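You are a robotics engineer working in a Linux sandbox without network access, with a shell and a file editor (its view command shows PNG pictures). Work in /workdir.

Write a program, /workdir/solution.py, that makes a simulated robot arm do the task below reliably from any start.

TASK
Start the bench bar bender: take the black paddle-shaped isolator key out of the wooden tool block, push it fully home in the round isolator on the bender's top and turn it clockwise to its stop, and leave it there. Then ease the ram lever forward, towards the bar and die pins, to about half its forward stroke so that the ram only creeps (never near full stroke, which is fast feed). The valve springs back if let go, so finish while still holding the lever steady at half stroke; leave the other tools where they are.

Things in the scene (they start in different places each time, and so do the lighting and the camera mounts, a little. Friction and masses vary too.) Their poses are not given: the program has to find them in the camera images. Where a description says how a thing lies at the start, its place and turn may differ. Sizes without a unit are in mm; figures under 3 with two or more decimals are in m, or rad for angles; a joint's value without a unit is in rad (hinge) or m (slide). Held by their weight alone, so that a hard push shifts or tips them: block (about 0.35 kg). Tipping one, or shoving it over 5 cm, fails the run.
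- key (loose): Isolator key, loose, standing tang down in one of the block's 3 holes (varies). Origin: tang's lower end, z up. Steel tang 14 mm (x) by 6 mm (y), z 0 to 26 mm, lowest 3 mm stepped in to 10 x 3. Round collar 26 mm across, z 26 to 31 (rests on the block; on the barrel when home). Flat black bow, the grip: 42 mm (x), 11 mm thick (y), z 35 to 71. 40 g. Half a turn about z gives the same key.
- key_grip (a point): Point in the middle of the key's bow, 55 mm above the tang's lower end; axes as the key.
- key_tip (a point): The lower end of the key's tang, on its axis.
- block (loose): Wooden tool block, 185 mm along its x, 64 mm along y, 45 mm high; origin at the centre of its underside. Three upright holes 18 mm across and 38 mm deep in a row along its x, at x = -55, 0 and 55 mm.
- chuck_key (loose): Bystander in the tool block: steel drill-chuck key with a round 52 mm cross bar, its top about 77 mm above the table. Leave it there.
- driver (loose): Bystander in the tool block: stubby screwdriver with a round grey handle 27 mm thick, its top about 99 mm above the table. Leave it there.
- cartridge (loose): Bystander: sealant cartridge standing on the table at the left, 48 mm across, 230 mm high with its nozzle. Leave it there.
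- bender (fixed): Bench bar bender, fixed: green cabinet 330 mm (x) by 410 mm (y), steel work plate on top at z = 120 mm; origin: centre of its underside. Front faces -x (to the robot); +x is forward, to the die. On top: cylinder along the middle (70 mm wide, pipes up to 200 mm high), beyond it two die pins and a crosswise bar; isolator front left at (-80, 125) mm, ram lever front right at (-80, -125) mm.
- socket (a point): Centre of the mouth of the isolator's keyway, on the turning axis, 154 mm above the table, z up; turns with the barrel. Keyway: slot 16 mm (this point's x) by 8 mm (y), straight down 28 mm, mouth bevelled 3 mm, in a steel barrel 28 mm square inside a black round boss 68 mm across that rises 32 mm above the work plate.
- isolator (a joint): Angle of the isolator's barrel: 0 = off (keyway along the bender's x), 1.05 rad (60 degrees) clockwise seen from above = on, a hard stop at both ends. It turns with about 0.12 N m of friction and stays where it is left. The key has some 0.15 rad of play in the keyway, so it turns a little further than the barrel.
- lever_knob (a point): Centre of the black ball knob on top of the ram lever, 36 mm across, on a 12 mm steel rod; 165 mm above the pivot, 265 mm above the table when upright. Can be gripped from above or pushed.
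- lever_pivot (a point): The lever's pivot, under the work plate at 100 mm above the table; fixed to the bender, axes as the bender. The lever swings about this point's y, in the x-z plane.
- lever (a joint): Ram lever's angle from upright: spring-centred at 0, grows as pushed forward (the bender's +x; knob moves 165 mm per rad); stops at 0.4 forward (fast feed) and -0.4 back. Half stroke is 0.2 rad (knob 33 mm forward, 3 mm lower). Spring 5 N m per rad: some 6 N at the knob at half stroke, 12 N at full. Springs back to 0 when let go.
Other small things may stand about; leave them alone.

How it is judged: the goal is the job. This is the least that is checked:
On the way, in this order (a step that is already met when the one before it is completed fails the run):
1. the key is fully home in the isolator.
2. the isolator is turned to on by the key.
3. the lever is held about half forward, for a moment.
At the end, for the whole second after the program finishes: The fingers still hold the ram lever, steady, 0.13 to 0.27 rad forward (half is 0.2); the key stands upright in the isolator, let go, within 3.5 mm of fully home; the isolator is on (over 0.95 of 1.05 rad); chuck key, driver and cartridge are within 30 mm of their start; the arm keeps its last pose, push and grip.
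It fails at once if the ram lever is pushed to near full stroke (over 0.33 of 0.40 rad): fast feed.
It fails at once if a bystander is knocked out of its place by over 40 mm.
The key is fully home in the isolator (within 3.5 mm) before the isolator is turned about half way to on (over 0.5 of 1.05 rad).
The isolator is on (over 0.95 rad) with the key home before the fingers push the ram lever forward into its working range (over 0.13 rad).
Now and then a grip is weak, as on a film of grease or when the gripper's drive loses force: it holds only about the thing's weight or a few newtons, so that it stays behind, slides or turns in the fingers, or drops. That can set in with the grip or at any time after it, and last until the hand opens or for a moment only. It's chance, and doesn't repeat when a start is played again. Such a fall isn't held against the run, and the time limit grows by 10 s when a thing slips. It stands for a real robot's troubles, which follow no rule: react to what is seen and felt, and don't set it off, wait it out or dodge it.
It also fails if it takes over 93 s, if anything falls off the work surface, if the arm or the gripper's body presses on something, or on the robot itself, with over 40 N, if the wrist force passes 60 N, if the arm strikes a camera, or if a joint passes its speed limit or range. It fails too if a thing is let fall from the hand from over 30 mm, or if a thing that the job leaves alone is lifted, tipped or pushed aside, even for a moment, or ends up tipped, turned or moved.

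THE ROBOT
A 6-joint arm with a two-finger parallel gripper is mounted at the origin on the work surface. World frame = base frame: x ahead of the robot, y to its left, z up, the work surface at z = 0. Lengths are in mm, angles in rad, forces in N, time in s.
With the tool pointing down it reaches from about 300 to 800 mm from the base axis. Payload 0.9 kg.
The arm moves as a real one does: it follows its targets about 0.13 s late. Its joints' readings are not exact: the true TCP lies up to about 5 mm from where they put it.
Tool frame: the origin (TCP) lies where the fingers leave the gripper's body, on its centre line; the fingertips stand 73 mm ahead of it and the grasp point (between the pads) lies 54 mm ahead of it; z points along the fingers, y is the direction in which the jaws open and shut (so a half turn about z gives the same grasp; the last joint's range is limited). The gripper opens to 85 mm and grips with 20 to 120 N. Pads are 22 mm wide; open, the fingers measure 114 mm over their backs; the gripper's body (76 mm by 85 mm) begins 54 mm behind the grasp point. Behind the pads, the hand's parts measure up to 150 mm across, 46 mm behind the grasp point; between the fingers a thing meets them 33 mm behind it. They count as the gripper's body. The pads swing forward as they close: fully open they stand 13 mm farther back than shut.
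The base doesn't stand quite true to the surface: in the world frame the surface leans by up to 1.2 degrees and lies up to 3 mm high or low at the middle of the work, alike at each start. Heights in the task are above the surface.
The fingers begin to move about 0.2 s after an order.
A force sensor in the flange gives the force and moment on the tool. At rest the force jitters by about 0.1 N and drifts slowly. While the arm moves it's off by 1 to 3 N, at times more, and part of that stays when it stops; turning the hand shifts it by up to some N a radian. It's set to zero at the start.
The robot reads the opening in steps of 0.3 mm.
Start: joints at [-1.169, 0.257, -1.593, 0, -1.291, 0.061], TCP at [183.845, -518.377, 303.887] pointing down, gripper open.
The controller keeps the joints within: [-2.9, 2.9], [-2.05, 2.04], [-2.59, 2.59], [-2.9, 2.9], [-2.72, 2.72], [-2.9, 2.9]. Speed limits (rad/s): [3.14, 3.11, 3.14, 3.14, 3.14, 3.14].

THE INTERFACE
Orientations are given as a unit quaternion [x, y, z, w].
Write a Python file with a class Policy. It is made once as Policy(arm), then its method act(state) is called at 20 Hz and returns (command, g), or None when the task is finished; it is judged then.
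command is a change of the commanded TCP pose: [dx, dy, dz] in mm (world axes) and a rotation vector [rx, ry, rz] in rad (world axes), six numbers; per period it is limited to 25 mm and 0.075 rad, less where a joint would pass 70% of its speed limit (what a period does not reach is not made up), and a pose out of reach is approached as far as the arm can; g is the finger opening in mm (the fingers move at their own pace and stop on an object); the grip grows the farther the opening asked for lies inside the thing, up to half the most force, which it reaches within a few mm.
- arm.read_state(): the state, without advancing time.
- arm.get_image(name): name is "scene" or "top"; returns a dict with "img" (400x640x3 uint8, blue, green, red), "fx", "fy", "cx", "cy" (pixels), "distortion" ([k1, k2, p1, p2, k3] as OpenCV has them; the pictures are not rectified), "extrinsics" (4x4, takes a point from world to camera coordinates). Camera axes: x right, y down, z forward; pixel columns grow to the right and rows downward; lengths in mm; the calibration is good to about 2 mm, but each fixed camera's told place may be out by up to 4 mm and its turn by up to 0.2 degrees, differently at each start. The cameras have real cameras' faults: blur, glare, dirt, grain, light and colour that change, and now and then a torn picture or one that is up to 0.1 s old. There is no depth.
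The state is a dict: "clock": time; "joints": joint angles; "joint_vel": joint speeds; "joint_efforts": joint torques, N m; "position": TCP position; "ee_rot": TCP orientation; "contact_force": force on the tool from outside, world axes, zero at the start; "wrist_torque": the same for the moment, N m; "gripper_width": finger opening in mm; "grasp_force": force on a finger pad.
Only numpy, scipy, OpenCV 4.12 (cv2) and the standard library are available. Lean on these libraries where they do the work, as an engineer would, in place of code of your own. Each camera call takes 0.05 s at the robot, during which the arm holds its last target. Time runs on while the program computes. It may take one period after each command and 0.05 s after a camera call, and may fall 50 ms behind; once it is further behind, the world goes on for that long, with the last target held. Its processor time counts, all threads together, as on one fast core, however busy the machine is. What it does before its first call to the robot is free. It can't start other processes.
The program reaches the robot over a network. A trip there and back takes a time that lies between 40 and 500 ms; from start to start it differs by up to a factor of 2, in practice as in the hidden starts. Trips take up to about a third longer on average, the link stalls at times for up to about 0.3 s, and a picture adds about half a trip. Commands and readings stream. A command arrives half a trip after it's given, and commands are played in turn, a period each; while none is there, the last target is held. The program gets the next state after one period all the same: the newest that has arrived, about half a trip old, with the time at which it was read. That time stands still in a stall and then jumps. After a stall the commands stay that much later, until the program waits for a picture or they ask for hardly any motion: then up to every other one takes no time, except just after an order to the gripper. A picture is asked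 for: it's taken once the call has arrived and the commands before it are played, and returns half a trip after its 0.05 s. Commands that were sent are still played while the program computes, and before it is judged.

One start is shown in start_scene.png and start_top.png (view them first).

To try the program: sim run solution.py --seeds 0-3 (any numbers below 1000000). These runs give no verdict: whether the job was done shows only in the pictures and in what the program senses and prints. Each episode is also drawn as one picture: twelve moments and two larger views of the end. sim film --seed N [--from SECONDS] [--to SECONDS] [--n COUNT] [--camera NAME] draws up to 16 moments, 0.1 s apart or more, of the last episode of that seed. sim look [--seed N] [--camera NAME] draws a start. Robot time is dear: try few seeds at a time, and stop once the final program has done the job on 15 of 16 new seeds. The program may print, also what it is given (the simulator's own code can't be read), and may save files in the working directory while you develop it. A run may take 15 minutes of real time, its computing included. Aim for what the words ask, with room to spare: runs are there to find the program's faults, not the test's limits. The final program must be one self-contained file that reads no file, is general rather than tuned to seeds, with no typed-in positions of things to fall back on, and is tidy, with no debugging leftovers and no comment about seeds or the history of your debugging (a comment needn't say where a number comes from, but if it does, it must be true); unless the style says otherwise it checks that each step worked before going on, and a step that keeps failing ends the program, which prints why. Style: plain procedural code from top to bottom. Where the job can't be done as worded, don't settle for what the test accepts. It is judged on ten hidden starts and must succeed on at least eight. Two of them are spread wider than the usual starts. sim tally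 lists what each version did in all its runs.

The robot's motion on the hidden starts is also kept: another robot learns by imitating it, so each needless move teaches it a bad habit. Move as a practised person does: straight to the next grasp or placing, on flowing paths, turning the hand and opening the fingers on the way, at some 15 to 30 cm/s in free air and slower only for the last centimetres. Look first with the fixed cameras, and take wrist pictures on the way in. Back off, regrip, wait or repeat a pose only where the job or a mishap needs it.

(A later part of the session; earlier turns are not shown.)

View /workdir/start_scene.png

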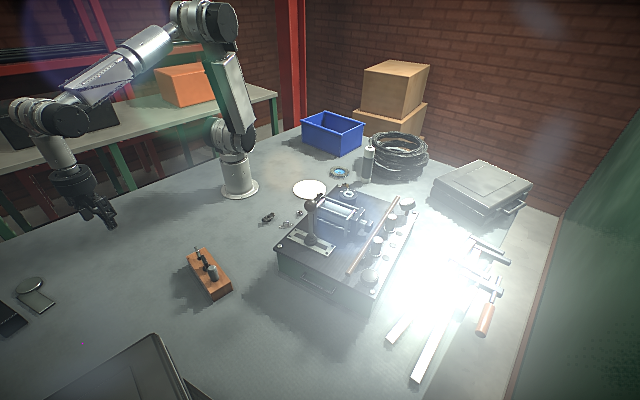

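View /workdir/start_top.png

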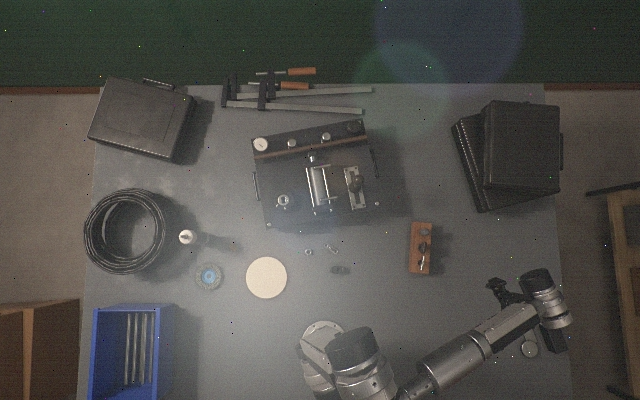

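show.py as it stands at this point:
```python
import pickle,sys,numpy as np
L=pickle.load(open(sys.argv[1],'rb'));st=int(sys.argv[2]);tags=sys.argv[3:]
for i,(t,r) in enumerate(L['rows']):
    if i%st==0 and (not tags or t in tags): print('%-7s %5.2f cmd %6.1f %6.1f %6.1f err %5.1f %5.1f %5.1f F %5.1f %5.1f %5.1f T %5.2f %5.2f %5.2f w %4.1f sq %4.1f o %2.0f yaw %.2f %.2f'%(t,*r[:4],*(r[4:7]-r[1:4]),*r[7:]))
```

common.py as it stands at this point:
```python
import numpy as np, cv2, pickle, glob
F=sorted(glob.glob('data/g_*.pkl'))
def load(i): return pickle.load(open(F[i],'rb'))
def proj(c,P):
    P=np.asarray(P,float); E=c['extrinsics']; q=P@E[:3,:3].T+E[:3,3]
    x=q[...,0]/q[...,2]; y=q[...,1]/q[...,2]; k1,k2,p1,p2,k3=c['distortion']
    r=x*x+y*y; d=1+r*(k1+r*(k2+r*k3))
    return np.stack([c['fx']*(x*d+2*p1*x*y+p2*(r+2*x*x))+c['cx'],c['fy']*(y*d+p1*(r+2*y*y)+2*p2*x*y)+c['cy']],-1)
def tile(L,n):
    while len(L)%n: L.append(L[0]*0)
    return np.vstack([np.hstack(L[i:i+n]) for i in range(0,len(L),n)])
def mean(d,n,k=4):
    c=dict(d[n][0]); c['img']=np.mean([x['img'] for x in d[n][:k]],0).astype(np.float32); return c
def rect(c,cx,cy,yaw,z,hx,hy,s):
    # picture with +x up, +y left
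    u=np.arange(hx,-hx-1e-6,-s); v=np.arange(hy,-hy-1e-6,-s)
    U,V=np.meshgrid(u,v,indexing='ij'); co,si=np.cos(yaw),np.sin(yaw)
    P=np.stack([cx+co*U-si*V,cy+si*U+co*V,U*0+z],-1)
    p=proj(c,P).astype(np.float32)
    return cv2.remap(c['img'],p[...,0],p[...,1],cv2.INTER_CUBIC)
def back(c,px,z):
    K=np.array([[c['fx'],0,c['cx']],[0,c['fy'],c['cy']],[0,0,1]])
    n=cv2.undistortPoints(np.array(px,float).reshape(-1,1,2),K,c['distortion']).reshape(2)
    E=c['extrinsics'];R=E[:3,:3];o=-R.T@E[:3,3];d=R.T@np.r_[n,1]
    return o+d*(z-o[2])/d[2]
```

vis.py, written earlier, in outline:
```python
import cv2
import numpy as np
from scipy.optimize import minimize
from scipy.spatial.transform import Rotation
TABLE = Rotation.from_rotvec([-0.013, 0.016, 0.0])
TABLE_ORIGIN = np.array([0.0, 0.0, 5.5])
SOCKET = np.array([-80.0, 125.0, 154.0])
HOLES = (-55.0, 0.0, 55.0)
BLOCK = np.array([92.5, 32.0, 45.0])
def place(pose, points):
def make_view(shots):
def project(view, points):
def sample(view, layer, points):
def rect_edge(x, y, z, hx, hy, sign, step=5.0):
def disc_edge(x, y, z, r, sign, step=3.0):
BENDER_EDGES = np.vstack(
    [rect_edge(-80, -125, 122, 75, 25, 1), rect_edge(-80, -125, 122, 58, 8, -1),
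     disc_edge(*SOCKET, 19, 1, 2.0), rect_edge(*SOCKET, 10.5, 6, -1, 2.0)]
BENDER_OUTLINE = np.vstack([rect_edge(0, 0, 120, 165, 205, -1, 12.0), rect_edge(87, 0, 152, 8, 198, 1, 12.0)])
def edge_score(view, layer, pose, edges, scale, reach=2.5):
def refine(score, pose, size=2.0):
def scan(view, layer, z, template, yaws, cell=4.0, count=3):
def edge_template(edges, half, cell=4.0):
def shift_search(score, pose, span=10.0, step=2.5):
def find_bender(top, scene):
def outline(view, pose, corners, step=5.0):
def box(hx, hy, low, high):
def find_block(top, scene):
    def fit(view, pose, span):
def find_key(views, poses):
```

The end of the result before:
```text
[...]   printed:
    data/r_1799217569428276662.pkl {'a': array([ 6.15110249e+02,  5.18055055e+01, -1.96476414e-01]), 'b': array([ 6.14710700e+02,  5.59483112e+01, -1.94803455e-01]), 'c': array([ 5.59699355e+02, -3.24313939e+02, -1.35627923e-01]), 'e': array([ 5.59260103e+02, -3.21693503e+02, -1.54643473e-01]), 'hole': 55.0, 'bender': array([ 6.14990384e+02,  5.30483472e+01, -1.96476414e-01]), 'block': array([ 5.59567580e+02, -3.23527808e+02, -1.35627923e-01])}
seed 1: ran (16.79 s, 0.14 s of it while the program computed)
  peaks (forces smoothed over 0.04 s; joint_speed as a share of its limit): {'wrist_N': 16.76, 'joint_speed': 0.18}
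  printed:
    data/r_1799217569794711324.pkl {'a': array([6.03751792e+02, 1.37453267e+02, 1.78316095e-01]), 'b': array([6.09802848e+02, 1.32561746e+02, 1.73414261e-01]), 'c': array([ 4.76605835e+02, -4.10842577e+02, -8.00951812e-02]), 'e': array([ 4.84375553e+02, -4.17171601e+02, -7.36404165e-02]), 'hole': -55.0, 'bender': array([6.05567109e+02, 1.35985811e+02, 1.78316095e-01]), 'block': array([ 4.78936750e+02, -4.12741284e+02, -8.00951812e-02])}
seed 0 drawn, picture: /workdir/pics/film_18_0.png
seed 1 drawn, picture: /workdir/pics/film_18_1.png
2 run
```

```bash
cd /workdir; for f in data/r_*; do python3 show.py $f 3; done
```

View /workdir/pics/film_18_0.png

```text
reach    1.52 cmd  180.0 -521.2  240.0 err   0.0  -0.3   0.3 F  -0.3  -0.3   0.1 T -0.00  0.00 -0.00 w 85.4 sq  0.0 o 38 yaw -1.23 -1.23
reach    1.67 cmd  184.0 -519.4  239.6 err  -4.0  -2.1   0.6 F   0.0  -0.2  -0.1 T -0.01  0.01 -0.00 w 85.4 sq  0.0 o 38 yaw -1.21 -1.23
reach    1.82 cmd  200.6 -512.2  238.1 err -20.4  -9.2   2.2 F  -0.1  -0.2  -0.1 T -0.01  0.02 -0.00 w 83.1 sq  0.0 o 38 yaw -1.18 -1.23
reach    1.98 cmd  230.4 -499.1  235.2 err -42.2 -19.6   5.5 F  -1.2  -0.4  -0.3 T  0.00  0.07  0.00 w 62.8 sq  0.0 o 38 yaw -1.13 -1.21
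reach    2.12 cmd  264.6 -484.1  231.8 err -54.1 -25.4   7.5 F  -2.5   0.2  -0.6 T -0.01  0.08  0.00 w 40.2 sq  0.0 o 38 yaw -1.07 -1.17
reach    2.27 cmd  298.8 -469.2  228.2 err -56.2 -26.4  10.3 F  -0.8   0.9   0.7 T  0.00  0.08  0.00 w 37.9 sq  0.0 o 38 yaw -1.00 -1.11
reach    2.42 cmd  332.9 -454.2  224.5 err -56.8 -25.1  10.3 F  -1.6   0.3  -1.0 T  0.00  0.06 -0.00 w 37.9 sq  0.0 o 38 yaw -0.92 -1.05
reach    2.58 cmd  367.1 -439.2  220.5 err -57.3 -24.2   9.6 F  -2.8  -0.4   0.4 T -0.00  0.08  0.00 w 37.9 sq  0.0 o 38 yaw -0.84 -0.98
reach    2.73 cmd  401.2 -424.3  216.3 err -57.3 -24.2  10.2 F  -1.7   0.9  -2.0 T -0.01  0.10  0.00 w 37.9 sq  0.0 o 38 yaw -0.75 -0.90
reach    2.88 cmd  435.3 -409.3  211.7 err -57.3 -24.2  10.8 F  -2.3  -0.6  -0.4 T  0.02  0.10  0.02 w 37.9 sq  0.0 o 38 yaw -0.66 -0.81
reach    3.02 cmd  469.4 -394.4  206.7 err -57.3 -24.2  11.5 F  -3.6  -1.9   1.6 T -0.01  0.11  0.01 w 37.9 sq  0.0 o 38 yaw -0.57 -0.72
reach    3.18 cmd  503.3 -379.5  201.1 err -54.8 -23.7  12.3 F  -4.3  -1.3  -0.9 T -0.02  0.14  0.02 w 37.9 sq  0.0 o 38 yaw -0.48 -0.62
reach    3.33 cmd  537.1 -364.7  194.7 err -56.0 -24.8  14.0 F  -3.0  -2.2  -0.9 T -0.01  0.16  0.03 w 37.9 sq  0.0 o 38 yaw -0.40 -0.54
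reach    3.47 cmd  570.7 -350.0  186.7 err -57.4 -25.4  16.6 F  -5.4  -0.4  -0.1 T -0.00  0.19  0.04 w 37.9 sq  0.0 o 38 yaw -0.33 -0.46
reach    3.62 cmd  599.9 -337.2  176.4 err -51.0 -22.5  19.8 F  -6.0  -1.8  -2.1 T -0.04  0.17  0.03 w 37.9 sq  0.0 o 38 yaw -0.26 -0.38
reach    3.77 cmd  614.0 -331.0  162.8 err -32.3 -14.2  24.8 F  -5.0  -2.4   0.6 T -0.05  0.16  0.04 w 37.9 sq  0.0 o 38 yaw -0.21 -0.30
reach    3.92 cmd  614.1 -331.0  137.5 err  -7.8  -2.7  38.3 F  -5.8  -0.7  -0.3 T -0.02  0.15  0.05 w 37.9 sq  0.0 o 38 yaw -0.17 -0.24
reach    4.08 cmd  614.1 -331.0  108.5 err   1.3  -0.1  48.8 F  -4.8  -2.9   0.8 T -0.05  0.15  0.04 w 37.9 sq  0.0 o 38 yaw -0.14 -0.19
reach    4.22 cmd  614.1 -331.0   92.6 err   2.0  -0.3  38.7 F  -5.1  -3.4   0.5 T -0.06  0.18  0.03 w 37.9 sq  0.0 o 38 yaw -0.14 -0.16
reach    4.38 cmd  614.1 -331.0   83.4 err   1.5   0.4  22.1 F  -6.8  -0.9  -0.4 T -0.05  0.19  0.04 w 37.9 sq  0.0 o 38 yaw -0.14 -0.14
reach    4.52 cmd  614.1 -331.0   77.0 err   1.2   0.7  14.8 F  -6.1  -2.1  -0.4 T -0.06  0.20  0.05 w 37.9 sq  0.0 o 38 yaw -0.14 -0.13
reach    4.67 cmd  614.1 -331.0   76.0 err   1.1   0.8   6.4 F  -6.2  -2.1  -0.5 T -0.04  0.20  0.05 w 37.9 sq  0.0 o 38 yaw -0.14 -0.13
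close    4.83 cmd  614.1 -331.0   76.0 err   0.5   0.3   1.4 F  -6.0  -1.9  -0.8 T -0.06  0.20  0.04 w 37.9 sq  0.0 o  0 yaw -0.14 -0.13
close    4.98 cmd  614.1 -331.0   76.0 err   0.4  -0.1   0.9 F  -5.9  -1.7  -0.5 T -0.05  0.20  0.05 w 37.9 sq  0.0 o  0 yaw -0.14 -0.14
close    5.12 cmd  614.1 -331.0   76.0 err   0.3  -0.3   0.9 F  -6.5  -2.0  -0.5 T -0.06  0.21  0.05 w 22.3 sq  0.0 o  0 yaw -0.14 -0.14
close    5.28 cmd  614.1 -331.0   76.0 err   0.3  -0.4   0.9 F  -6.0  -1.8   5.0 T  0.05  0.17  0.04 w 10.0 sq 61.0 o  0 yaw -0.14 -0.14
close    5.42 cmd  614.1 -331.0   76.0 err   0.3  -0.4   0.9 F  -5.9  -1.7   5.2 T  0.06  0.17  0.04 w 10.0 sq 61.0 o  0 yaw -0.14 -0.14
close    5.58 cmd  614.1 -331.0   76.0 err   0.3  -0.4   0.9 F  -5.7  -1.6   4.9 T  0.06  0.17  0.03 w 10.0 sq 61.0 o  0 yaw -0.14 -0.14
close    5.72 cmd  614.1 -331.0   76.0 err   0.3  -0.4   1.0 F  -5.9  -1.7   5.3 T  0.05  0.17  0.04 w 10.0 sq 61.0 o  0 yaw -0.14 -0.14
close    5.88 cmd  614.1 -331.0   76.0 err   0.3  -0.4   1.0 F  -5.9  -1.8   5.3 T  0.06  0.17  0.04 w 10.0 sq 61.0 o  0 yaw -0.14 -0.14
carry    6.03 cmd  614.1 -331.0   77.6 err   0.3  -0.4  -0.6 F  -5.8  -1.6   5.2 T  0.05  0.18  0.04 w 10.0 sq 61.0 o  0 yaw -0.14 -0.14
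carry    6.17 cmd  614.1 -331.0   83.5 err   0.3  -0.4  -6.6 F  -5.9  -1.7   5.1 T  0.06  0.17  0.04 w 10.0 sq 61.0 o  0 yaw -0.14 -0.14
carry    6.33 cmd  614.1 -331.0   92.4 err   0.2  -0.3 -15.5 F  -4.7  -2.9   4.8 T -0.13 -0.08  0.04 w 10.0 sq 60.9 o  0 yaw -0.14 -0.14
carry    6.47 cmd  614.1 -331.0  102.9 err  -2.2   0.6 -21.7 F  -5.9  -2.0  -1.4 T -0.18  0.04  0.05 w 10.0 sq 60.0 o  0 yaw -0.14 -0.14
carry    6.62 cmd  614.1 -331.0  124.4 err  -1.1  -0.2 -30.7 F  -6.6  -1.9  -1.0 T -0.07  0.19  0.04 w 10.0 sq 60.0 o  0 yaw -0.14 -0.14
carry    6.78 cmd  614.1 -331.0  158.9 err  -0.9  -0.7 -49.1 F  -6.8  -2.7  -2.1 T -0.07  0.21  0.04 w 10.0 sq 60.0 o  0 yaw -0.14 -0.14
carry    6.91 cmd  614.1 -331.0  196.4 err  -0.9  -1.2 -64.5 F  -7.1  -1.2  -0.7 T -0.06  0.20  0.04 w 10.0 sq 60.0 o  0 yaw -0.14 -0.14
carry    7.08 cmd  614.1 -331.0  233.9 err  -0.8  -2.2 -62.1 F  -5.8  -1.8  -0.1 T -0.05  0.19  0.05 w 10.0 sq 60.0 o  0 yaw -0.14 -0.14
carry    7.22 cmd  613.9 -330.5  271.4 err  -0.9  -3.4 -61.9 F  -5.7  -1.9  -1.4 T -0.08  0.19  0.04 w 10.0 sq 60.0 o  0 yaw -0.14 -0.14
carry    7.38 cmd  611.3 -323.5  308.0 err   1.4 -10.7 -58.8 F  -5.7  -1.9  -0.9 T -0.07  0.18  0.04 w 10.0 sq 60.0 o  0 yaw -0.14 -0.14
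carry    7.52 cmd  604.7 -305.6  340.0 err   7.2 -26.8 -58.1 F  -5.4  -2.2  -1.3 T -0.09  0.17  0.04 w 10.0 sq 60.0 o  0 yaw -0.15 -0.14
carry    7.67 cmd  594.4 -277.6  362.4 err  13.4 -44.4 -43.6 F  -7.3  -2.4  -1.4 T -0.10  0.19  0.04 w 10.0 sq 60.0 o  0 yaw -0.15 -0.15
carry    7.83 cmd  582.2 -244.4  374.6 err  19.2 -56.8 -24.7 F  -5.3  -1.5  -0.9 T -0.10  0.18  0.05 w 10.0 sq 60.0 o  0 yaw -0.16 -0.15
carry    7.97 cmd  569.4 -209.6  379.5 err  22.2 -63.5 -10.2 F  -5.8  -2.3  -0.2 T -0.09  0.19  0.03 w 10.0 sq 60.0 o  0 yaw -0.16 -0.16
carry    8.12 cmd  556.7 -174.3  380.0 err  20.9 -62.7   0.3 F  -7.2  -1.9   0.1 T -0.06  0.21  0.04 w 10.0 sq 60.0 o  0 yaw -0.17 -0.16
carry    8.28 cmd  545.9 -138.4  379.8 err  18.9 -63.4   4.0 F  -5.2  -2.1  -0.5 T -0.06  0.19  0.04 w 10.0 sq 60.0 o  0 yaw -0.17 -0.17
carry    8.43 cmd  537.5 -101.9  379.4 err  15.3 -64.4   4.8 F  -5.9  -2.9   0.0 T -0.07  0.19  0.03 w 10.0 sq 60.0 o  0 yaw -0.18 -0.17
carry    8.58 cmd  531.7  -64.8  378.9 err  10.7 -63.4   5.2 F  -5.6  -2.2  -2.3 T -0.08  0.20  0.04 w 10.0 sq 60.0 o  0 yaw -0.18 -0.18
carry    8.72 cmd  528.9  -27.5  378.1 err   6.7 -66.1   5.6 F  -4.5  -2.1   0.3 T -0.07  0.20  0.03 w 10.0 sq 60.0 o  0 yaw -0.18 -0.18
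carry    8.88 cmd  529.2   10.0  377.1 err   1.7 -66.4   6.0 F  -6.4  -2.1  -2.6 T -0.06  0.20  0.04 w 10.0 sq 60.0 o  0 yaw -0.19 -0.18
carry    9.03 cmd  532.9   47.3  375.8 err  -3.6 -66.3   6.5 F  -6.2  -2.9   0.2 T -0.08  0.22  0.03 w 10.0 sq 60.0 o  0 yaw -0.19 -0.19
carry    9.18 cmd  539.6   84.1  374.1 err -10.3 -65.9   7.9 F  -6.1  -2.3  -0.8 T -0.05  0.21  0.04 w 10.0 sq 60.0 o  0 yaw -0.19 -0.19
carry    9.32 cmd  546.9  120.6  369.5 err -13.4 -65.5  11.3 F  -5.0  -1.8  -1.0 T -0.06  0.20  0.04 w 10.0 sq 60.0 o  0 yaw -0.20 -0.19
carry    9.45 cmd  553.9  155.9  359.1 err -14.4 -70.2  19.8 F  -5.4  -2.0   0.4 T -0.07  0.19  0.04 w 10.0 sq 60.0 o  0 yaw -0.20 -0.20
carry    9.62 cmd  559.4  183.7  337.7 err -11.8 -58.1  34.8 F  -3.4  -1.2   0.0 T  0.00  0.15  0.04 w 10.0 sq 60.0 o  0 yaw -0.20 -0.20
carry    9.78 cmd  560.9  191.3  305.2 err  -6.6 -34.5  56.1 F  -5.6  -2.1  -0.1 T -0.09  0.19  0.03 w 10.0 sq 60.0 o  0 yaw -0.20 -0.20
carry    9.91 cmd  560.9  191.3  268.4 err  -0.3 -10.2  72.9 F  -5.7   0.2  -0.4 T  0.03  0.15  0.05 w 10.0 sq 60.0 o  0 yaw -0.20 -0.20
carry   10.07 cmd  560.9  191.3  239.9 err   1.6  -1.1  64.3 F  -5.7   0.1  -1.0 T -0.02  0.19  0.04 w 10.0 sq 60.0 o  0 yaw -0.20 -0.20
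carry   10.23 cmd  560.9  191.3  227.2 err   1.7  -0.7  40.3 F  -7.2  -0.4  -0.6 T -0.06  0.18  0.04 w 10.0 sq 60.0 o  0 yaw -0.20 -0.20
carry   10.37 cmd  560.9  191.3  225.0 err   1.4  -0.6  19.2 F  -5.8  -2.5  -1.6 T -0.05  0.20  0.04 w 10.0 sq 60.0 o  0 yaw -0.20 -0.20
hover   10.52 cmd  560.9  191.3  225.0 err   1.0  -0.7   5.6 F  -5.9  -1.8  -1.1 T -0.05  0.20  0.04 w 10.0 sq 60.0 o  0 yaw -0.20 -0.20
hover   10.68 cmd  560.9  191.3  225.0 err   0.8  -0.6   2.2 F  -5.4  -2.0   0.0 T -0.05  0.18  0.04 w 10.0 sq 60.0 o  0 yaw -0.20 -0.20
hover   10.82 cmd  560.9  191.3  225.0 err   0.6  -0.6   1.5 F  -5.8  -2.0  -0.0 T -0.05  0.18  0.04 w 10.0 sq 60.0 o  0 yaw -0.20 -0.20
hover   11.94 cmd  560.9  191.3  225.0 err   0.1  -0.1   0.5 F  -5.8  -1.4  -0.7 T -0.06  0.19  0.04 w 10.0 sq 60.0 o  0 yaw -0.20 -0.20
hover   12.09 cmd  560.9  191.3  225.0 err   0.1  -0.1   0.5 F  -5.5  -1.7  -0.6 T -0.06  0.19  0.04 w 10.0 sq 60.0 o  0 yaw -0.20 -0.20
down    12.22 cmd  560.9  191.3  224.7 err   0.1  -0.2   0.8 F  -6.0  -1.4  -0.8 T -0.05  0.20  0.04 w 10.0 sq 60.0 o  0 yaw -0.20 -0.20
down    12.38 cmd  560.9  191.3  223.8 err   0.1  -0.1   1.7 F  -5.8  -1.6  -1.0 T -0.05  0.19  0.04 w 10.0 sq 60.0 o  0 yaw -0.20 -0.20
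down    12.54 cmd  560.9  191.3  222.9 err   0.1  -0.1   2.0 F  -5.4  -1.5  -0.6 T -0.05  0.18  0.04 w 10.0 sq 60.0 o  0 yaw -0.20 -0.20
down    12.69 cmd  560.9  191.3  222.0 err   0.1  -0.1   1.9 F  -5.6  -1.6  -0.7 T -0.04  0.18  0.04 w 10.0 sq 60.0 o  0 yaw -0.20 -0.20
down    12.84 cmd  560.9  191.3  221.1 err   0.1  -0.1   1.9 F  -5.3  -1.4  -0.3 T -0.04  0.17  0.04 w 10.0 sq 60.0 o  0 yaw -0.20 -0.20
down    12.98 cmd  560.9  191.3  220.2 err   0.1  -0.1   2.0 F  -5.3  -2.0  -0.2 T -0.06  0.18  0.04 w 10.0 sq 60.0 o  0 yaw -0.20 -0.20
down    13.14 cmd  560.9  191.3  219.3 err   0.1  -0.1   2.0 F  -5.1  -2.0  -0.1 T -0.06  0.17  0.03 w 10.0 sq 60.0 o  0 yaw -0.20 -0.20
down    13.29 cmd  560.9  191.3  218.4 err   0.1  -0.1   2.0 F  -5.7  -2.1  -0.6 T -0.07  0.18  0.04 w 10.0 sq 60.0 o  0 yaw -0.20 -0.20
down    13.44 cmd  560.9  191.3  217.5 err   0.1  -0.1   2.0 F  -6.6  -1.3  -0.3 T -0.05  0.22  0.05 w 10.0 sq 60.0 o  0 yaw -0.20 -0.20
down    13.60 cmd  560.9  191.3  216.6 err   0.1  -0.1   2.0 F  -6.2  -1.8  -0.5 T -0.05  0.20  0.04 w 10.0 sq 60.0 o  0 yaw -0.20 -0.20
down    13.74 cmd  560.9  191.3  215.7 err   0.1  -0.1   2.0 F  -5.6  -2.0  -0.5 T -0.06  0.18  0.04 w 10.0 sq 60.0 o  0 yaw -0.20 -0.20
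down    13.89 cmd  560.9  191.3  214.8 err   0.1  -0.1   2.0 F  -5.8  -1.3  -0.5 T -0.04  0.19  0.04 w 10.0 sq 60.0 o  0 yaw -0.20 -0.20
down    14.04 cmd  560.9  191.3  213.9 err   0.1  -0.1   2.0 F  -6.1  -1.0  -0.3 T -0.04  0.20  0.05 w 10.0 sq 60.0 o  0 yaw -0.20 -0.20
down    14.19 cmd  560.9  191.3  213.0 err   0.1  -0.1   2.0 F  -6.0  -1.6  -0.2 T -0.04  0.19  0.04 w 10.0 sq 60.0 o  0 yaw -0.20 -0.20
down    14.34 cmd  560.9  191.3  212.1 err   0.1  -0.1   2.0 F  -6.2  -1.7  -0.4 T -0.05  0.20  0.04 w 10.0 sq 60.0 o  0 yaw -0.20 -0.20
down    14.49 cmd  560.9  191.3  211.2 err   0.1  -0.1   2.0 F  -5.7  -1.8  -0.3 T -0.06  0.19  0.04 w 10.0 sq 60.0 o  0 yaw -0.20 -0.20
down    14.63 cmd  560.9  191.3  210.3 err   0.1  -0.1   2.1 F  -5.9  -2.3  -0.7 T -0.06  0.19  0.03 w 10.0 sq 60.0 o  0 yaw -0.20 -0.20
down    14.80 cmd  560.9  191.3  209.4 err   0.3   0.0   2.4 F  -5.4  -3.0   2.0 T -0.32  0.08  0.04 w 10.0 sq 60.5 o  0 yaw -0.20 -0.20
down    14.94 cmd  560.9  191.2  208.5 err   0.5  -0.0   2.9 F  -5.3  -4.5   5.0 T -0.62  0.07  0.04 w 10.0 sq 60.9 o  0 yaw -0.20 -0.20
down    15.10 cmd  560.9  191.1  207.6 err   0.7  -0.1   3.4 F  -5.3  -4.8   7.4 T -0.86  0.08  0.04 w 10.0 sq 61.2 o  0 yaw -0.20 -0.20
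down    15.23 cmd  560.9  190.9  206.7 err   1.0  -0.2   3.6 F  -4.7  -6.9   8.9 T -1.12 -0.06  0.04 w 10.0 sq 61.4 o  0 yaw -0.20 -0.20
down    15.39 cmd  560.9  190.6  205.8 err   1.2  -0.0   4.2 F  -5.1  -7.6  11.1 T -1.31 -0.01  0.05 w 10.0 sq 61.7 o  0 yaw -0.20 -0.20
down    15.54 cmd  560.9  190.2  204.9 err   1.4   0.1   4.7 F  -5.2  -8.7  13.0 T -1.58 -0.04  0.04 w 10.0 sq 62.0 o  0 yaw -0.20 -0.20
down    15.69 cmd  560.9  189.6  204.0 err   1.6   0.4   5.2 F  -4.3  -9.4  15.0 T -1.80 -0.08  0.03 w 10.0 sq 62.4 o  0 yaw -0.20 -0.19
stop    15.84 cmd  560.9  189.6  204.0 err   1.7   0.3   5.1 F  -5.7  -8.6  19.6 T -1.71  0.22  0.03 w 10.0 sq 62.9 o  0 yaw -0.20 -0.19
stop    16.00 cmd  560.9  189.6  204.0 err   1.7  -0.3   2.2 F   0.3  -8.8   2.4 T -1.76 -1.24  0.04 w 10.0 sq 60.5 o  0 yaw -0.20 -0.19
stop    16.14 cmd  560.9  189.6  204.0 err   1.8  -0.4   1.3 F   0.6  -7.9   2.1 T -1.57 -1.26  0.04 w 10.0 sq 60.5 o  0 yaw -0.20 -0.19
stop    16.29 cmd  560.9  189.6  204.0 err   1.8  -0.4   1.3 F   0.3  -8.0   2.1 T -1.57 -1.26  0.04 w 10.0 sq 60.5 o  0 yaw -0.20 -0.19
reach    1.43 cmd  179.9 -521.2  240.0 err   0.0  -0.3   0.3 F   0.1   0.3   0.0 T  0.01 -0.00 -0.01 w 85.4 sq  0.0 o 38 yaw -1.23 -1.23
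reach    1.58 cmd  183.8 -519.4  239.3 err  -3.9  -2.1   0.9 F  -0.1   0.2   0.2 T  0.00 -0.00  0.00 w 85.4 sq  0.0 o 38 yaw -1.20 -1.23
reach    1.73 cmd  200.2 -511.8  236.6 err -20.2  -9.6   3.7 F  -0.5   0.1  -0.1 T -0.00  0.02 -0.00 w 83.1 sq  0.0 o 38 yaw -1.14 -1.22
reach    1.88 cmd  229.6 -498.3  231.4 err -42.9 -21.2   9.1 F  -0.3   0.6   1.6 T -0.04  0.04  0.00 w 62.8 sq  0.0 o 38 yaw -1.06 -1.19
reach    2.02 cmd  263.1 -482.8  225.1 err -56.1 -27.6  12.4 F  -0.3   0.3  -0.6 T -0.01  0.04  0.02 w 40.2 sq  0.0 o 38 yaw -0.95 -1.12
reach    2.17 cmd  296.5 -467.3  218.1 err -58.9 -28.9  16.1 F   2.3   2.6  -0.4 T  0.01  0.01  0.01 w 37.9 sq  0.0 o 38 yaw -0.84 -1.04
reach    2.33 cmd  329.8 -452.0  210.1 err -58.4 -28.8  19.0 F   1.2   1.2   0.8 T  0.02  0.00  0.01 w 37.9 sq  0.0 o 38 yaw -0.71 -0.93
reach    2.48 cmd  362.7 -436.7  200.8 err -56.8 -26.6  19.3 F   2.0   1.7  -0.2 T  0.00 -0.02  0.02 w 37.9 sq  0.0 o 38 yaw -0.59 -0.80
reach    2.63 cmd  394.8 -421.9  189.0 err -56.4 -25.1  21.7 F   1.3   2.3   1.1 T  0.02 -0.01  0.03 w 37.9 sq  0.0 o 38 yaw -0.46 -0.68
reach    2.77 cmd  418.9 -410.8  173.9 err -49.5 -22.0  27.7 F   0.4   2.5   1.9 T  0.02 -0.01  0.04 w 37.9 sq  0.0 o 38 yaw -0.35 -0.56
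reach    2.92 cmd  424.1 -408.3  153.5 err -25.4 -10.8  36.4 F   0.9   2.0  -0.2 T  0.04 -0.03  0.04 w 37.9 sq  0.0 o 38 yaw -0.25 -0.45
reach    3.08 cmd  424.1 -408.3  123.3 err  -3.3  -0.5  49.8 F   1.5   3.5  -0.6 T  0.07 -0.05  0.06 w 37.9 sq  0.0 o 38 yaw -0.17 -0.32
reach    3.22 cmd  424.1 -408.3  100.3 err   2.9  -0.6  53.9 F   2.8   4.5   0.1 T  0.03 -0.03  0.08 w 37.9 sq  0.0 o 38 yaw -0.11 -0.23
reach    3.38 cmd  424.1 -408.3   89.3 err   2.9  -0.3  34.4 F   1.5   3.7  -0.7 T  0.03 -0.02  0.07 w 37.9 sq  0.0 o 38 yaw -0.08 -0.15
reach    3.53 cmd  424.1 -408.3   80.5 err   2.7   0.0  21.8 F   0.2   4.7  -0.7 T  0.04 -0.01  0.09 w 37.9 sq  0.0 o 38 yaw -0.08 -0.10
reach    3.67 cmd  424.1 -408.3   76.2 err   2.3   0.3  14.6 F   1.1   4.5  -0.5 T  0.03 -0.01  0.08 w 37.9 sq  0.0 o 38 yaw -0.08 -0.08
close    3.83 cmd  424.1 -408.3   76.0 err   1.8   0.8   5.2 F   1.9   4.8  -0.9 T  0.04 -0.01  0.08 w 37.9 sq  0.0 o  0 yaw -0.08 -0.08
close    3.98 cmd  424.1 -408.3   76.0 err   0.9   0.4   1.2 F   1.6   4.8   0.6 T  0.02 -0.03  0.08 w 37.9 sq  0.0 o  0 yaw -0.08 -0.08
close    4.12 cmd  424.1 -408.3   76.0 err   0.6  -0.1   1.0 F   1.5   4.6  -0.0 T  0.03 -0.01  0.09 w 37.9 sq  0.0 o  0 yaw -0.08 -0.08
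close    4.28 cmd  424.1 -408.3   76.0 err   0.3  -0.3   0.9 F   1.6   4.5  -0.2 T  0.00 -0.02  0.09 w 15.9 sq  0.0 o  0 yaw -0.08 -0.08
close    4.42 cmd  424.1 -408.3   76.0 err   0.3  -0.5   1.0 F   1.6   5.3   3.8 T  0.21 -0.08  0.08 w 10.0 sq 59.9 o  0 yaw -0.08 -0.08
close    4.58 cmd  424.1 -408.3   76.0 err   0.3  -0.5   1.0 F   1.7   5.5   3.7 T  0.20 -0.08  0.08 w 10.0 sq 59.9 o  0 yaw -0.08 -0.08
close    4.72 cmd  424.1 -408.3   76.0 err   0.3  -0.5   1.0 F   1.3   5.7   7.1 T  0.28 -0.05  0.08 w 10.0 sq 60.6 o  0 yaw -0.08 -0.08
close    4.88 cmd  424.1 -408.3   76.0 err   0.3  -0.5   1.0 F   1.2   5.8   6.9 T  0.29 -0.04  0.08 w 10.0 sq 60.6 o  0 yaw -0.08 -0.08
carry    5.03 cmd  424.1 -408.3   76.1 err   0.3  -0.5   0.9 F   1.3   5.8   7.1 T  0.29 -0.05  0.08 w 10.0 sq 60.6 o  0 yaw -0.08 -0.08
carry    5.18 cmd  424.1 -408.3   79.0 err   0.3  -0.5  -2.1 F   1.2   5.9   7.3 T  0.29 -0.04  0.08 w 10.0 sq 60.6 o  0 yaw -0.08 -0.08
carry    5.33 cmd  424.1 -408.3   85.9 err   0.3  -0.5  -8.9 F   1.2   6.0   7.0 T  0.28 -0.05  0.08 w 10.0 sq 60.6 o  0 yaw -0.08 -0.08
carry    5.47 cmd  424.1 -408.3   95.0 err  -0.2  -0.1 -17.9 F   3.0   3.7  -1.0 T -0.15 -0.36  0.08 w 10.0 sq 59.4 o  0 yaw -0.08 -0.08
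carry    5.63 cmd  424.1 -408.3  109.6 err  -2.2   1.3 -25.5 F   2.0   4.9  -0.7 T  0.01 -0.04  0.07 w 10.0 sq 59.4 o  0 yaw -0.08 -0.08
carry    5.78 cmd  424.1 -408.3  138.5 err  -1.3   0.1 -42.1 F   1.6   4.9  -1.2 T  0.03 -0.02  0.08 w 10.0 sq 59.4 o  0 yaw -0.08 -0.08
carry    5.93 cmd  424.1 -408.3  175.5 err  -1.3  -0.6 -58.8 F   1.8   4.6  -1.7 T  0.04 -0.02  0.08 w 10.0 sq 59.4 o  0 yaw -0.08 -0.08
carry    6.08 cmd  424.1 -408.3  213.0 err  -1.5  -1.5 -64.4 F   3.1   3.6  -0.1 T  0.03 -0.02  0.08 w 10.0 sq 59.4 o  0 yaw -0.08 -0.08
carry    6.23 cmd  424.1 -408.3  250.5 err  -1.9  -2.4 -64.4 F   1.1   5.9  -0.5 T  0.03 -0.01  0.08 w 10.0 sq 59.4 o  0 yaw -0.08 -0.08
carry    6.38 cmd  425.2 -404.9  287.7 err  -3.0  -6.0 -66.1 F   0.3   5.2  -1.2 T  0.04 -0.01  0.07 w 10.0 sq 59.4 o  0 yaw -0.07 -0.08
carry    6.53 cmd  430.0 -389.3  321.2 err  -7.8 -21.3 -62.1 F   2.2   3.7  -0.5 T  0.02 -0.01  0.08 w 10.0 sq 59.4 o  0 yaw -0.06 -0.08
carry    6.68 cmd  438.1 -362.8  346.1 err -14.0 -41.3 -48.9 F  -0.1   2.3  -0.7 T -0.01  0.01  0.07 w 10.0 sq 59.4 o  0 yaw -0.04 -0.07
carry    6.83 cmd  448.0 -330.5  362.2 err -18.6 -56.5 -35.2 F   0.7   4.3  -1.9 T  0.01  0.00  0.08 w 10.0 sq 59.4 o  0 yaw -0.03 -0.06
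carry    6.97 cmd  458.6 -295.9  371.9 err -20.4 -63.4 -21.8 F   0.4   5.0   0.3 T  0.02 -0.01  0.08 w 10.0 sq 59.4 o  0 yaw -0.01 -0.05
carry    7.13 cmd  469.5 -260.4  377.3 err -19.3 -64.9  -9.4 F   0.7   5.9   1.5 T  0.02 -0.02  0.07 w 10.0 sq 59.4 o  0 yaw 0.00 -0.03
carry    7.28 cmd  480.5 -224.7  379.7 err -19.7 -67.9  -2.9 F   2.1   2.9  -0.9 T  0.04 -0.01  0.08 w 10.0 sq 59.4 o  0 yaw 0.02 -0.01
carry    7.43 cmd  491.4 -188.8  380.0 err -18.8 -66.2   1.8 F   1.6   4.6  -0.1 T  0.04  0.01  0.08 w 10.0 sq 59.4 o  0 yaw 0.04 0.01
carry    7.58 cmd  501.5 -152.7  379.9 err -17.8 -66.5   3.6 F   1.0   4.5  -0.4 T  0.04 -0.01  0.08 w 10.0 sq 59.4 o  0 yaw 0.06 0.03
carry    7.72 cmd  510.6 -116.3  379.7 err -17.2 -70.8   4.0 F   1.7   4.3   0.7 T  0.04 -0.02  0.08 w 10.0 sq 59.4 o  0 yaw 0.08 0.04
carry    7.88 cmd  518.5  -79.6  379.5 err -14.0 -67.3   4.2 F   1.6   4.8  -0.9 T  0.04 -0.01  0.07 w 10.0 sq 59.4 o  0 yaw 0.10 0.06
carry    8.03 cmd  524.9  -42.7  379.1 err -11.9 -67.7   4.9 F   0.1   6.1  -0.1 T  0.03 -0.03  0.08 w 10.0 sq 59.4 o  0 yaw 0.12 0.08
carry    8.18 cmd  529.6   -5.5  378.5 err -10.7 -70.1   5.8 F   1.4   4.3   0.3 T  0.03 -0.02  0.08 w 10.0 sq 59.4 o  0 yaw 0.13 0.10
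carry    8.33 cmd  532.3   31.9  377.8 err  -7.4 -68.5   5.6 F   0.9   4.4  -0.2 T  0.03 -0.01  0.09 w 10.0 sq 59.4 o  0 yaw 0.15 0.12
carry    8.47 cmd  532.3   69.4  376.8 err  -3.3 -70.9   6.0 F   2.3   5.2  -1.6 T  0.03 -0.03  0.09 w 10.0 sq 59.4 o  0 yaw 0.16 0.13
carry    8.63 cmd  529.2  106.7  375.6 err   2.2 -68.9   6.3 F   1.2   5.5  -0.2 T  0.03 -0.02  0.08 w 10.0 sq 59.5 o  0 yaw 0.17 0.15
carry    8.77 cmd  522.9  143.6  373.6 err   8.0 -72.6   7.4 F   2.6   5.2  -0.4 T  0.03 -0.03  0.09 w 10.0 sq 59.5 o  0 yaw 0.18 0.16
carry    8.93 cmd  516.3  180.1  368.3 err  10.5 -70.0  11.3 F   0.6   5.4  -1.4 T  0.03 -0.02  0.09 w 10.0 sq 59.5 o  0 yaw 0.18 0.17
carry    9.07 cmd  510.0  215.0  356.4 err  10.7 -68.0  20.8 F   0.9   4.2  -0.7 T  0.03 -0.01  0.07 w 10.0 sq 59.5 o  0 yaw 0.18 0.17
carry    9.23 cmd  505.5  240.2  332.9 err   8.8 -55.0  37.5 F   2.2   5.0   0.5 T  0.04  0.00  0.09 w 10.0 sq 59.5 o  0 yaw 0.18 0.18
carry    9.38 cmd  504.7  244.8  298.7 err   5.7 -25.7  59.3 F  -0.3   5.5   0.3 T  0.08 -0.01  0.09 w 10.0 sq 59.5 o  0 yaw 0.18 0.18
carry    9.53 cmd  504.7  244.8  262.4 err   2.2  -5.5  68.5 F   0.1   6.5   0.1 T  0.11  0.00  0.09 w 10.0 sq 59.5 o  0 yaw 0.18 0.18
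carry    9.68 cmd  504.7  244.8  236.5 err   1.9  -2.1  61.4 F   2.2   5.5  -0.7 T  0.04 -0.01  0.10 w 10.0 sq 59.5 o  0 yaw 0.18 0.18
carry    9.83 cmd  504.7  244.8  226.5 err   1.9  -1.9  35.5 F   1.8   4.8   0.0 T  0.03 -0.01  0.08 w 10.0 sq 59.5 o  0 yaw 0.18 0.18
carry    9.97 cmd  504.7  244.8  225.0 err   1.8  -1.9  15.6 F   0.9   5.5  -1.1 T  0.03 -0.01  0.09 w 10.0 sq 59.5 o  0 yaw 0.18 0.18
hover   10.12 cmd  504.7  244.8  225.0 err   1.2  -1.4   4.9 F   1.7   5.2   0.5 T  0.03 -0.03  0.08 w 10.0 sq 59.5 o  0 yaw 0.18 0.18
hover   10.28 cmd  504.7  244.8  225.0 err   0.8  -0.6   2.2 F   2.1   4.8  -0.1 T  0.04 -0.02  0.08 w 10.0 sq 59.5 o  0 yaw 0.18 0.18
hover   10.43 cmd  504.7  244.8  225.0 err   0.4  -0.3   1.4 F   1.8   5.2   0.6 T  0.03 -0.02  0.09 w 10.0 sq 59.5 o  0 yaw 0.18 0.18
hover   11.52 cmd  504.7  244.8  225.0 err   0.1  -0.2   0.5 F   2.2   5.3   0.2 T  0.03 -0.02  0.09 w 10.0 sq 59.5 o  0 yaw 0.18 0.18
hover   11.67 cmd  504.7  244.8  225.0 err   0.1  -0.2   0.5 F   2.2   5.2  -0.2 T  0.03 -0.03  0.10 w 10.0 sq 59.5 o  0 yaw 0.18 0.18
down    11.82 cmd  504.7  244.8  224.4 err   0.1  -0.2   1.1 F   2.1   5.2  -0.1 T  0.03 -0.02  0.10 w 10.0 sq 59.5 o  0 yaw 0.18 0.18
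down    11.96 cmd  504.7  244.8  223.5 err   0.2  -0.2   2.0 F   2.3   5.3   0.4 T  0.04 -0.04  0.09 w 10.0 sq 59.5 o  0 yaw 0.18 0.18
down    12.12 cmd  504.7  244.8  222.6 err   0.1  -0.2   2.0 F   2.0   5.2   0.1 T  0.03 -0.02  0.09 w 10.0 sq 59.5 o  0 yaw 0.18 0.18
down    12.27 cmd  504.7  244.8  221.7 err   0.1  -0.2   1.9 F   1.7   5.4  -0.1 T  0.04 -0.03  0.09 w 10.0 sq 59.5 o  0 yaw 0.18 0.18
down    12.42 cmd  504.7  244.8  220.8 err   0.1  -0.2   2.0 F   1.4   4.8   0.7 T  0.03 -0.03  0.09 w 10.0 sq 59.5 o  0 yaw 0.18 0.18
down    12.57 cmd  504.7  244.8  219.9 err   0.1  -0.2   2.0 F   1.4   5.4   1.0 T  0.03 -0.03  0.09 w 10.0 sq 59.5 o  0 yaw 0.18 0.18
down    12.72 cmd  504.7  244.8  219.0 err   0.1  -0.2   2.0 F   0.8   5.4   1.1 T  0.03 -0.04  0.09 w 10.0 sq 59.5 o  0 yaw 0.18 0.18
down    12.87 cmd  504.7  244.8  218.1 err   0.1  -0.2   2.0 F   1.2   5.6   0.4 T  0.04 -0.03  0.09 w 10.0 sq 59.5 o  0 yaw 0.18 0.18
down    13.02 cmd  504.7  244.8  217.2 err   0.1  -0.2   2.0 F   1.3   4.8   0.5 T  0.03 -0.02  0.09 w 10.0 sq 59.5 o  0 yaw 0.18 0.18
down    13.17 cmd  504.7  244.8  216.3 err   0.1  -0.2   2.0 F   1.1   5.5   0.7 T  0.03 -0.03  0.09 w 10.0 sq 59.5 o  0 yaw 0.18 0.18
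down    13.32 cmd  504.7  244.8  215.4 err   0.1  -0.2   2.0 F   1.5   5.8   0.6 T  0.03 -0.03  0.09 w 10.0 sq 59.5 o  0 yaw 0.18 0.18
down    13.47 cmd  504.7  244.8  214.5 err   0.1  -0.2   2.0 F   1.7   5.3   0.9 T  0.03 -0.03  0.09 w 10.0 sq 59.5 o  0 yaw 0.18 0.18
down    13.61 cmd  504.7  244.8  213.6 err   0.1  -0.2   2.0 F   1.8   5.3   0.3 T  0.03 -0.03  0.09 w 10.0 sq 59.5 o  0 yaw 0.18 0.18
down    13.77 cmd  504.7  244.8  212.7 err   0.1  -0.2   2.0 F   1.9   5.7  -0.2 T  0.03 -0.02  0.09 w 10.0 sq 59.5 o  0 yaw 0.18 0.18
down    13.92 cmd  504.7  244.8  211.8 err   0.1  -0.2   2.0 F   1.3   5.9  -0.4 T  0.04 -0.00  0.10 w 10.0 sq 59.5 o  0 yaw 0.18 0.18
down    14.06 cmd  504.7  244.8  210.9 err   0.1  -0.2   2.1 F   1.7   5.4   0.3 T -0.05 -0.03  0.10 w 10.0 sq 59.5 o  0 yaw 0.18 0.18
down    14.22 cmd  504.7  244.8  210.0 err   0.2  -0.2   2.4 F   1.9   3.2   3.6 T -0.53 -0.06  0.10 w 10.0 sq 60.0 o  0 yaw 0.18 0.18
down    14.36 cmd  504.7  244.7  209.1 err   0.3  -0.0   2.9 F   1.5   0.7   7.6 T -1.12 -0.13  0.11 w 10.0 sq 60.5 o  0 yaw 0.18 0.18
down    14.50 cmd  504.7  244.4  208.2 err   0.4   0.1   3.5 F   1.4  -0.2   8.7 T -1.42 -0.14  0.10 w 10.0 sq 60.8 o  0 yaw 0.18 0.18
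down    14.67 cmd  504.7  244.0  207.3 err   0.6   0.3   3.9 F   1.6  -1.2  13.0 T -1.62 -0.05  0.11 w 10.0 sq 61.3 o  0 yaw 0.18 0.18
stop    14.81 cmd  504.7  243.6  206.7 err   0.7   0.5   4.2 F   2.2  -2.3  12.7 T -1.82 -0.17  0.10 w 10.0 sq 61.4 o  0 yaw 0.18 0.18
stop    14.97 cmd  504.7  243.6  206.7 err   0.8   0.1   3.2 F   2.5  -3.3  13.4 T -2.13 -0.38  0.11 w 10.0 sq 61.4 o  0 yaw 0.18 0.18
stop    15.11 cmd  504.7  243.6  206.7 err   0.8   0.0   3.0 F   2.7  -3.8  13.8 T -2.16 -0.36  0.10 w 10.0 sq 61.5 o  0 yaw 0.18 0.18
stop    15.25 cmd  504.7  243.6  206.7 err   0.8   0.0   3.0 F   2.6  -3.6  13.9 T -2.16 -0.35  0.11 w 10.0 sq 61.5 o  0 yaw 0.18 0.18
```

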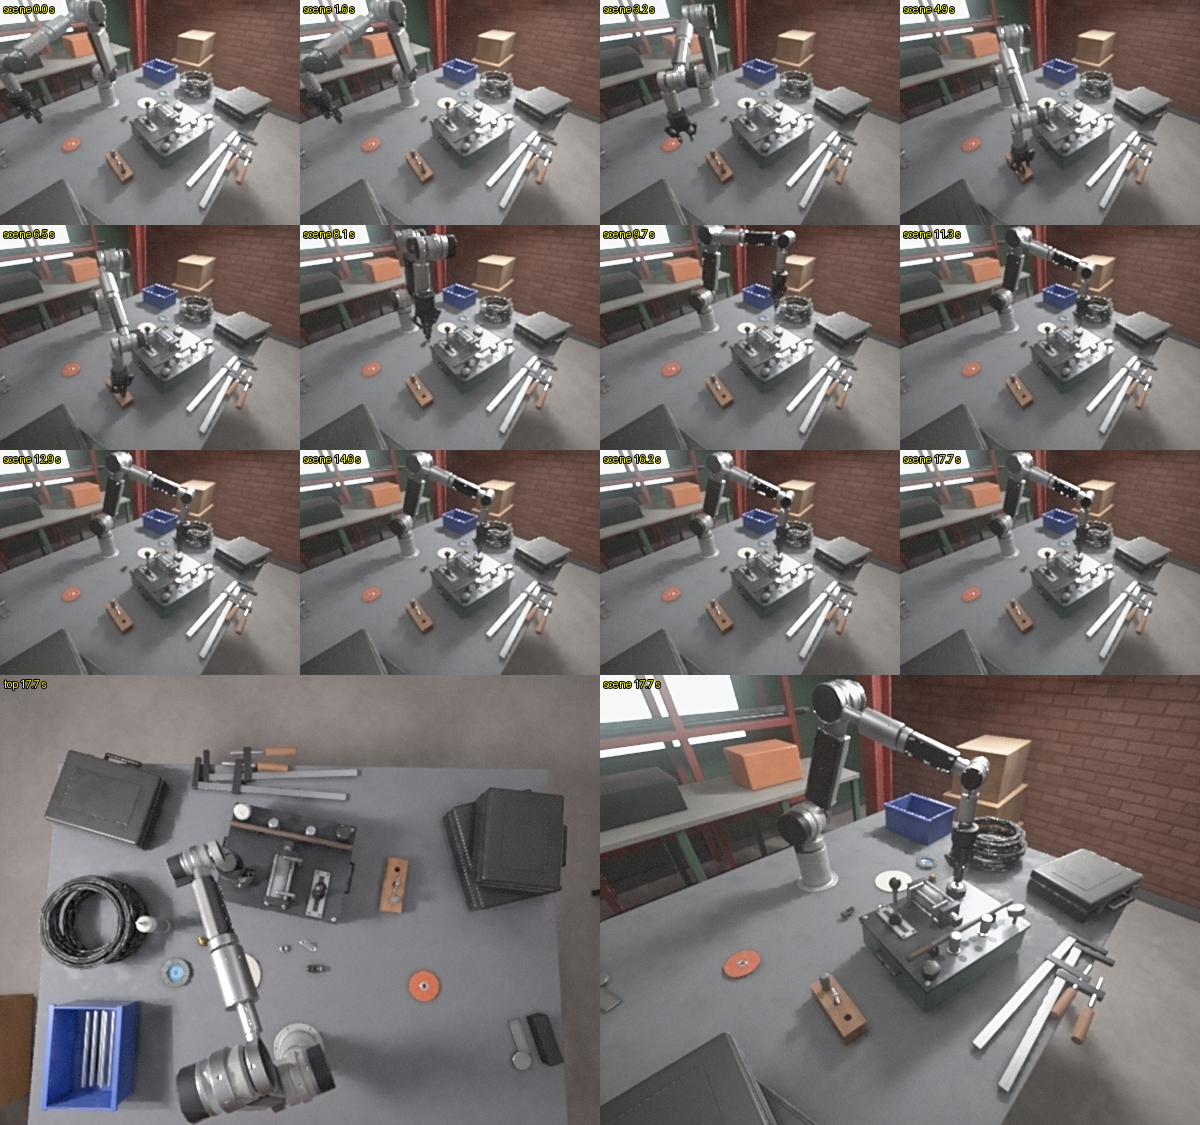

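```bash
cd /workdir; cat > t4.py <<'E'
import pickle,sys,glob
from common import tile
from vis import *
L=[]
for f in sys.argv[1:]:
    G=pickle.load(open(f,'rb'));I=G['info']
    for (k,n,s) in [G['pics'][j] for j in (1,2,3)]:
        v=make_view(s); p=I['b'] if n=='scene' else I['a']
        x,y=project(v,place(p,[SOCKET+[0,0,50]]))[0].astype(int)
        im=cv2.resize((v['img'][y-36:y+36,x-36:x+36]/255)**.7*255,None,fx=8,fy=8,interpolation=cv2.INTER_CUBIC).clip(0,255).astype('u1')
        for q in project(v,place(p,[SOCKET+[0,0,z] for z in (0,14,40,85)])): cv2.circle(im,tuple(((q-[x-36,y-36]+.5)*8).astype(int)),2,(0,255,0),-1)
        L.append(im)
cv2.imwrite('pics/a.png',tile(L,3))
E
python3 t4.py data/r_*
```

View /workdir/pics/a.png

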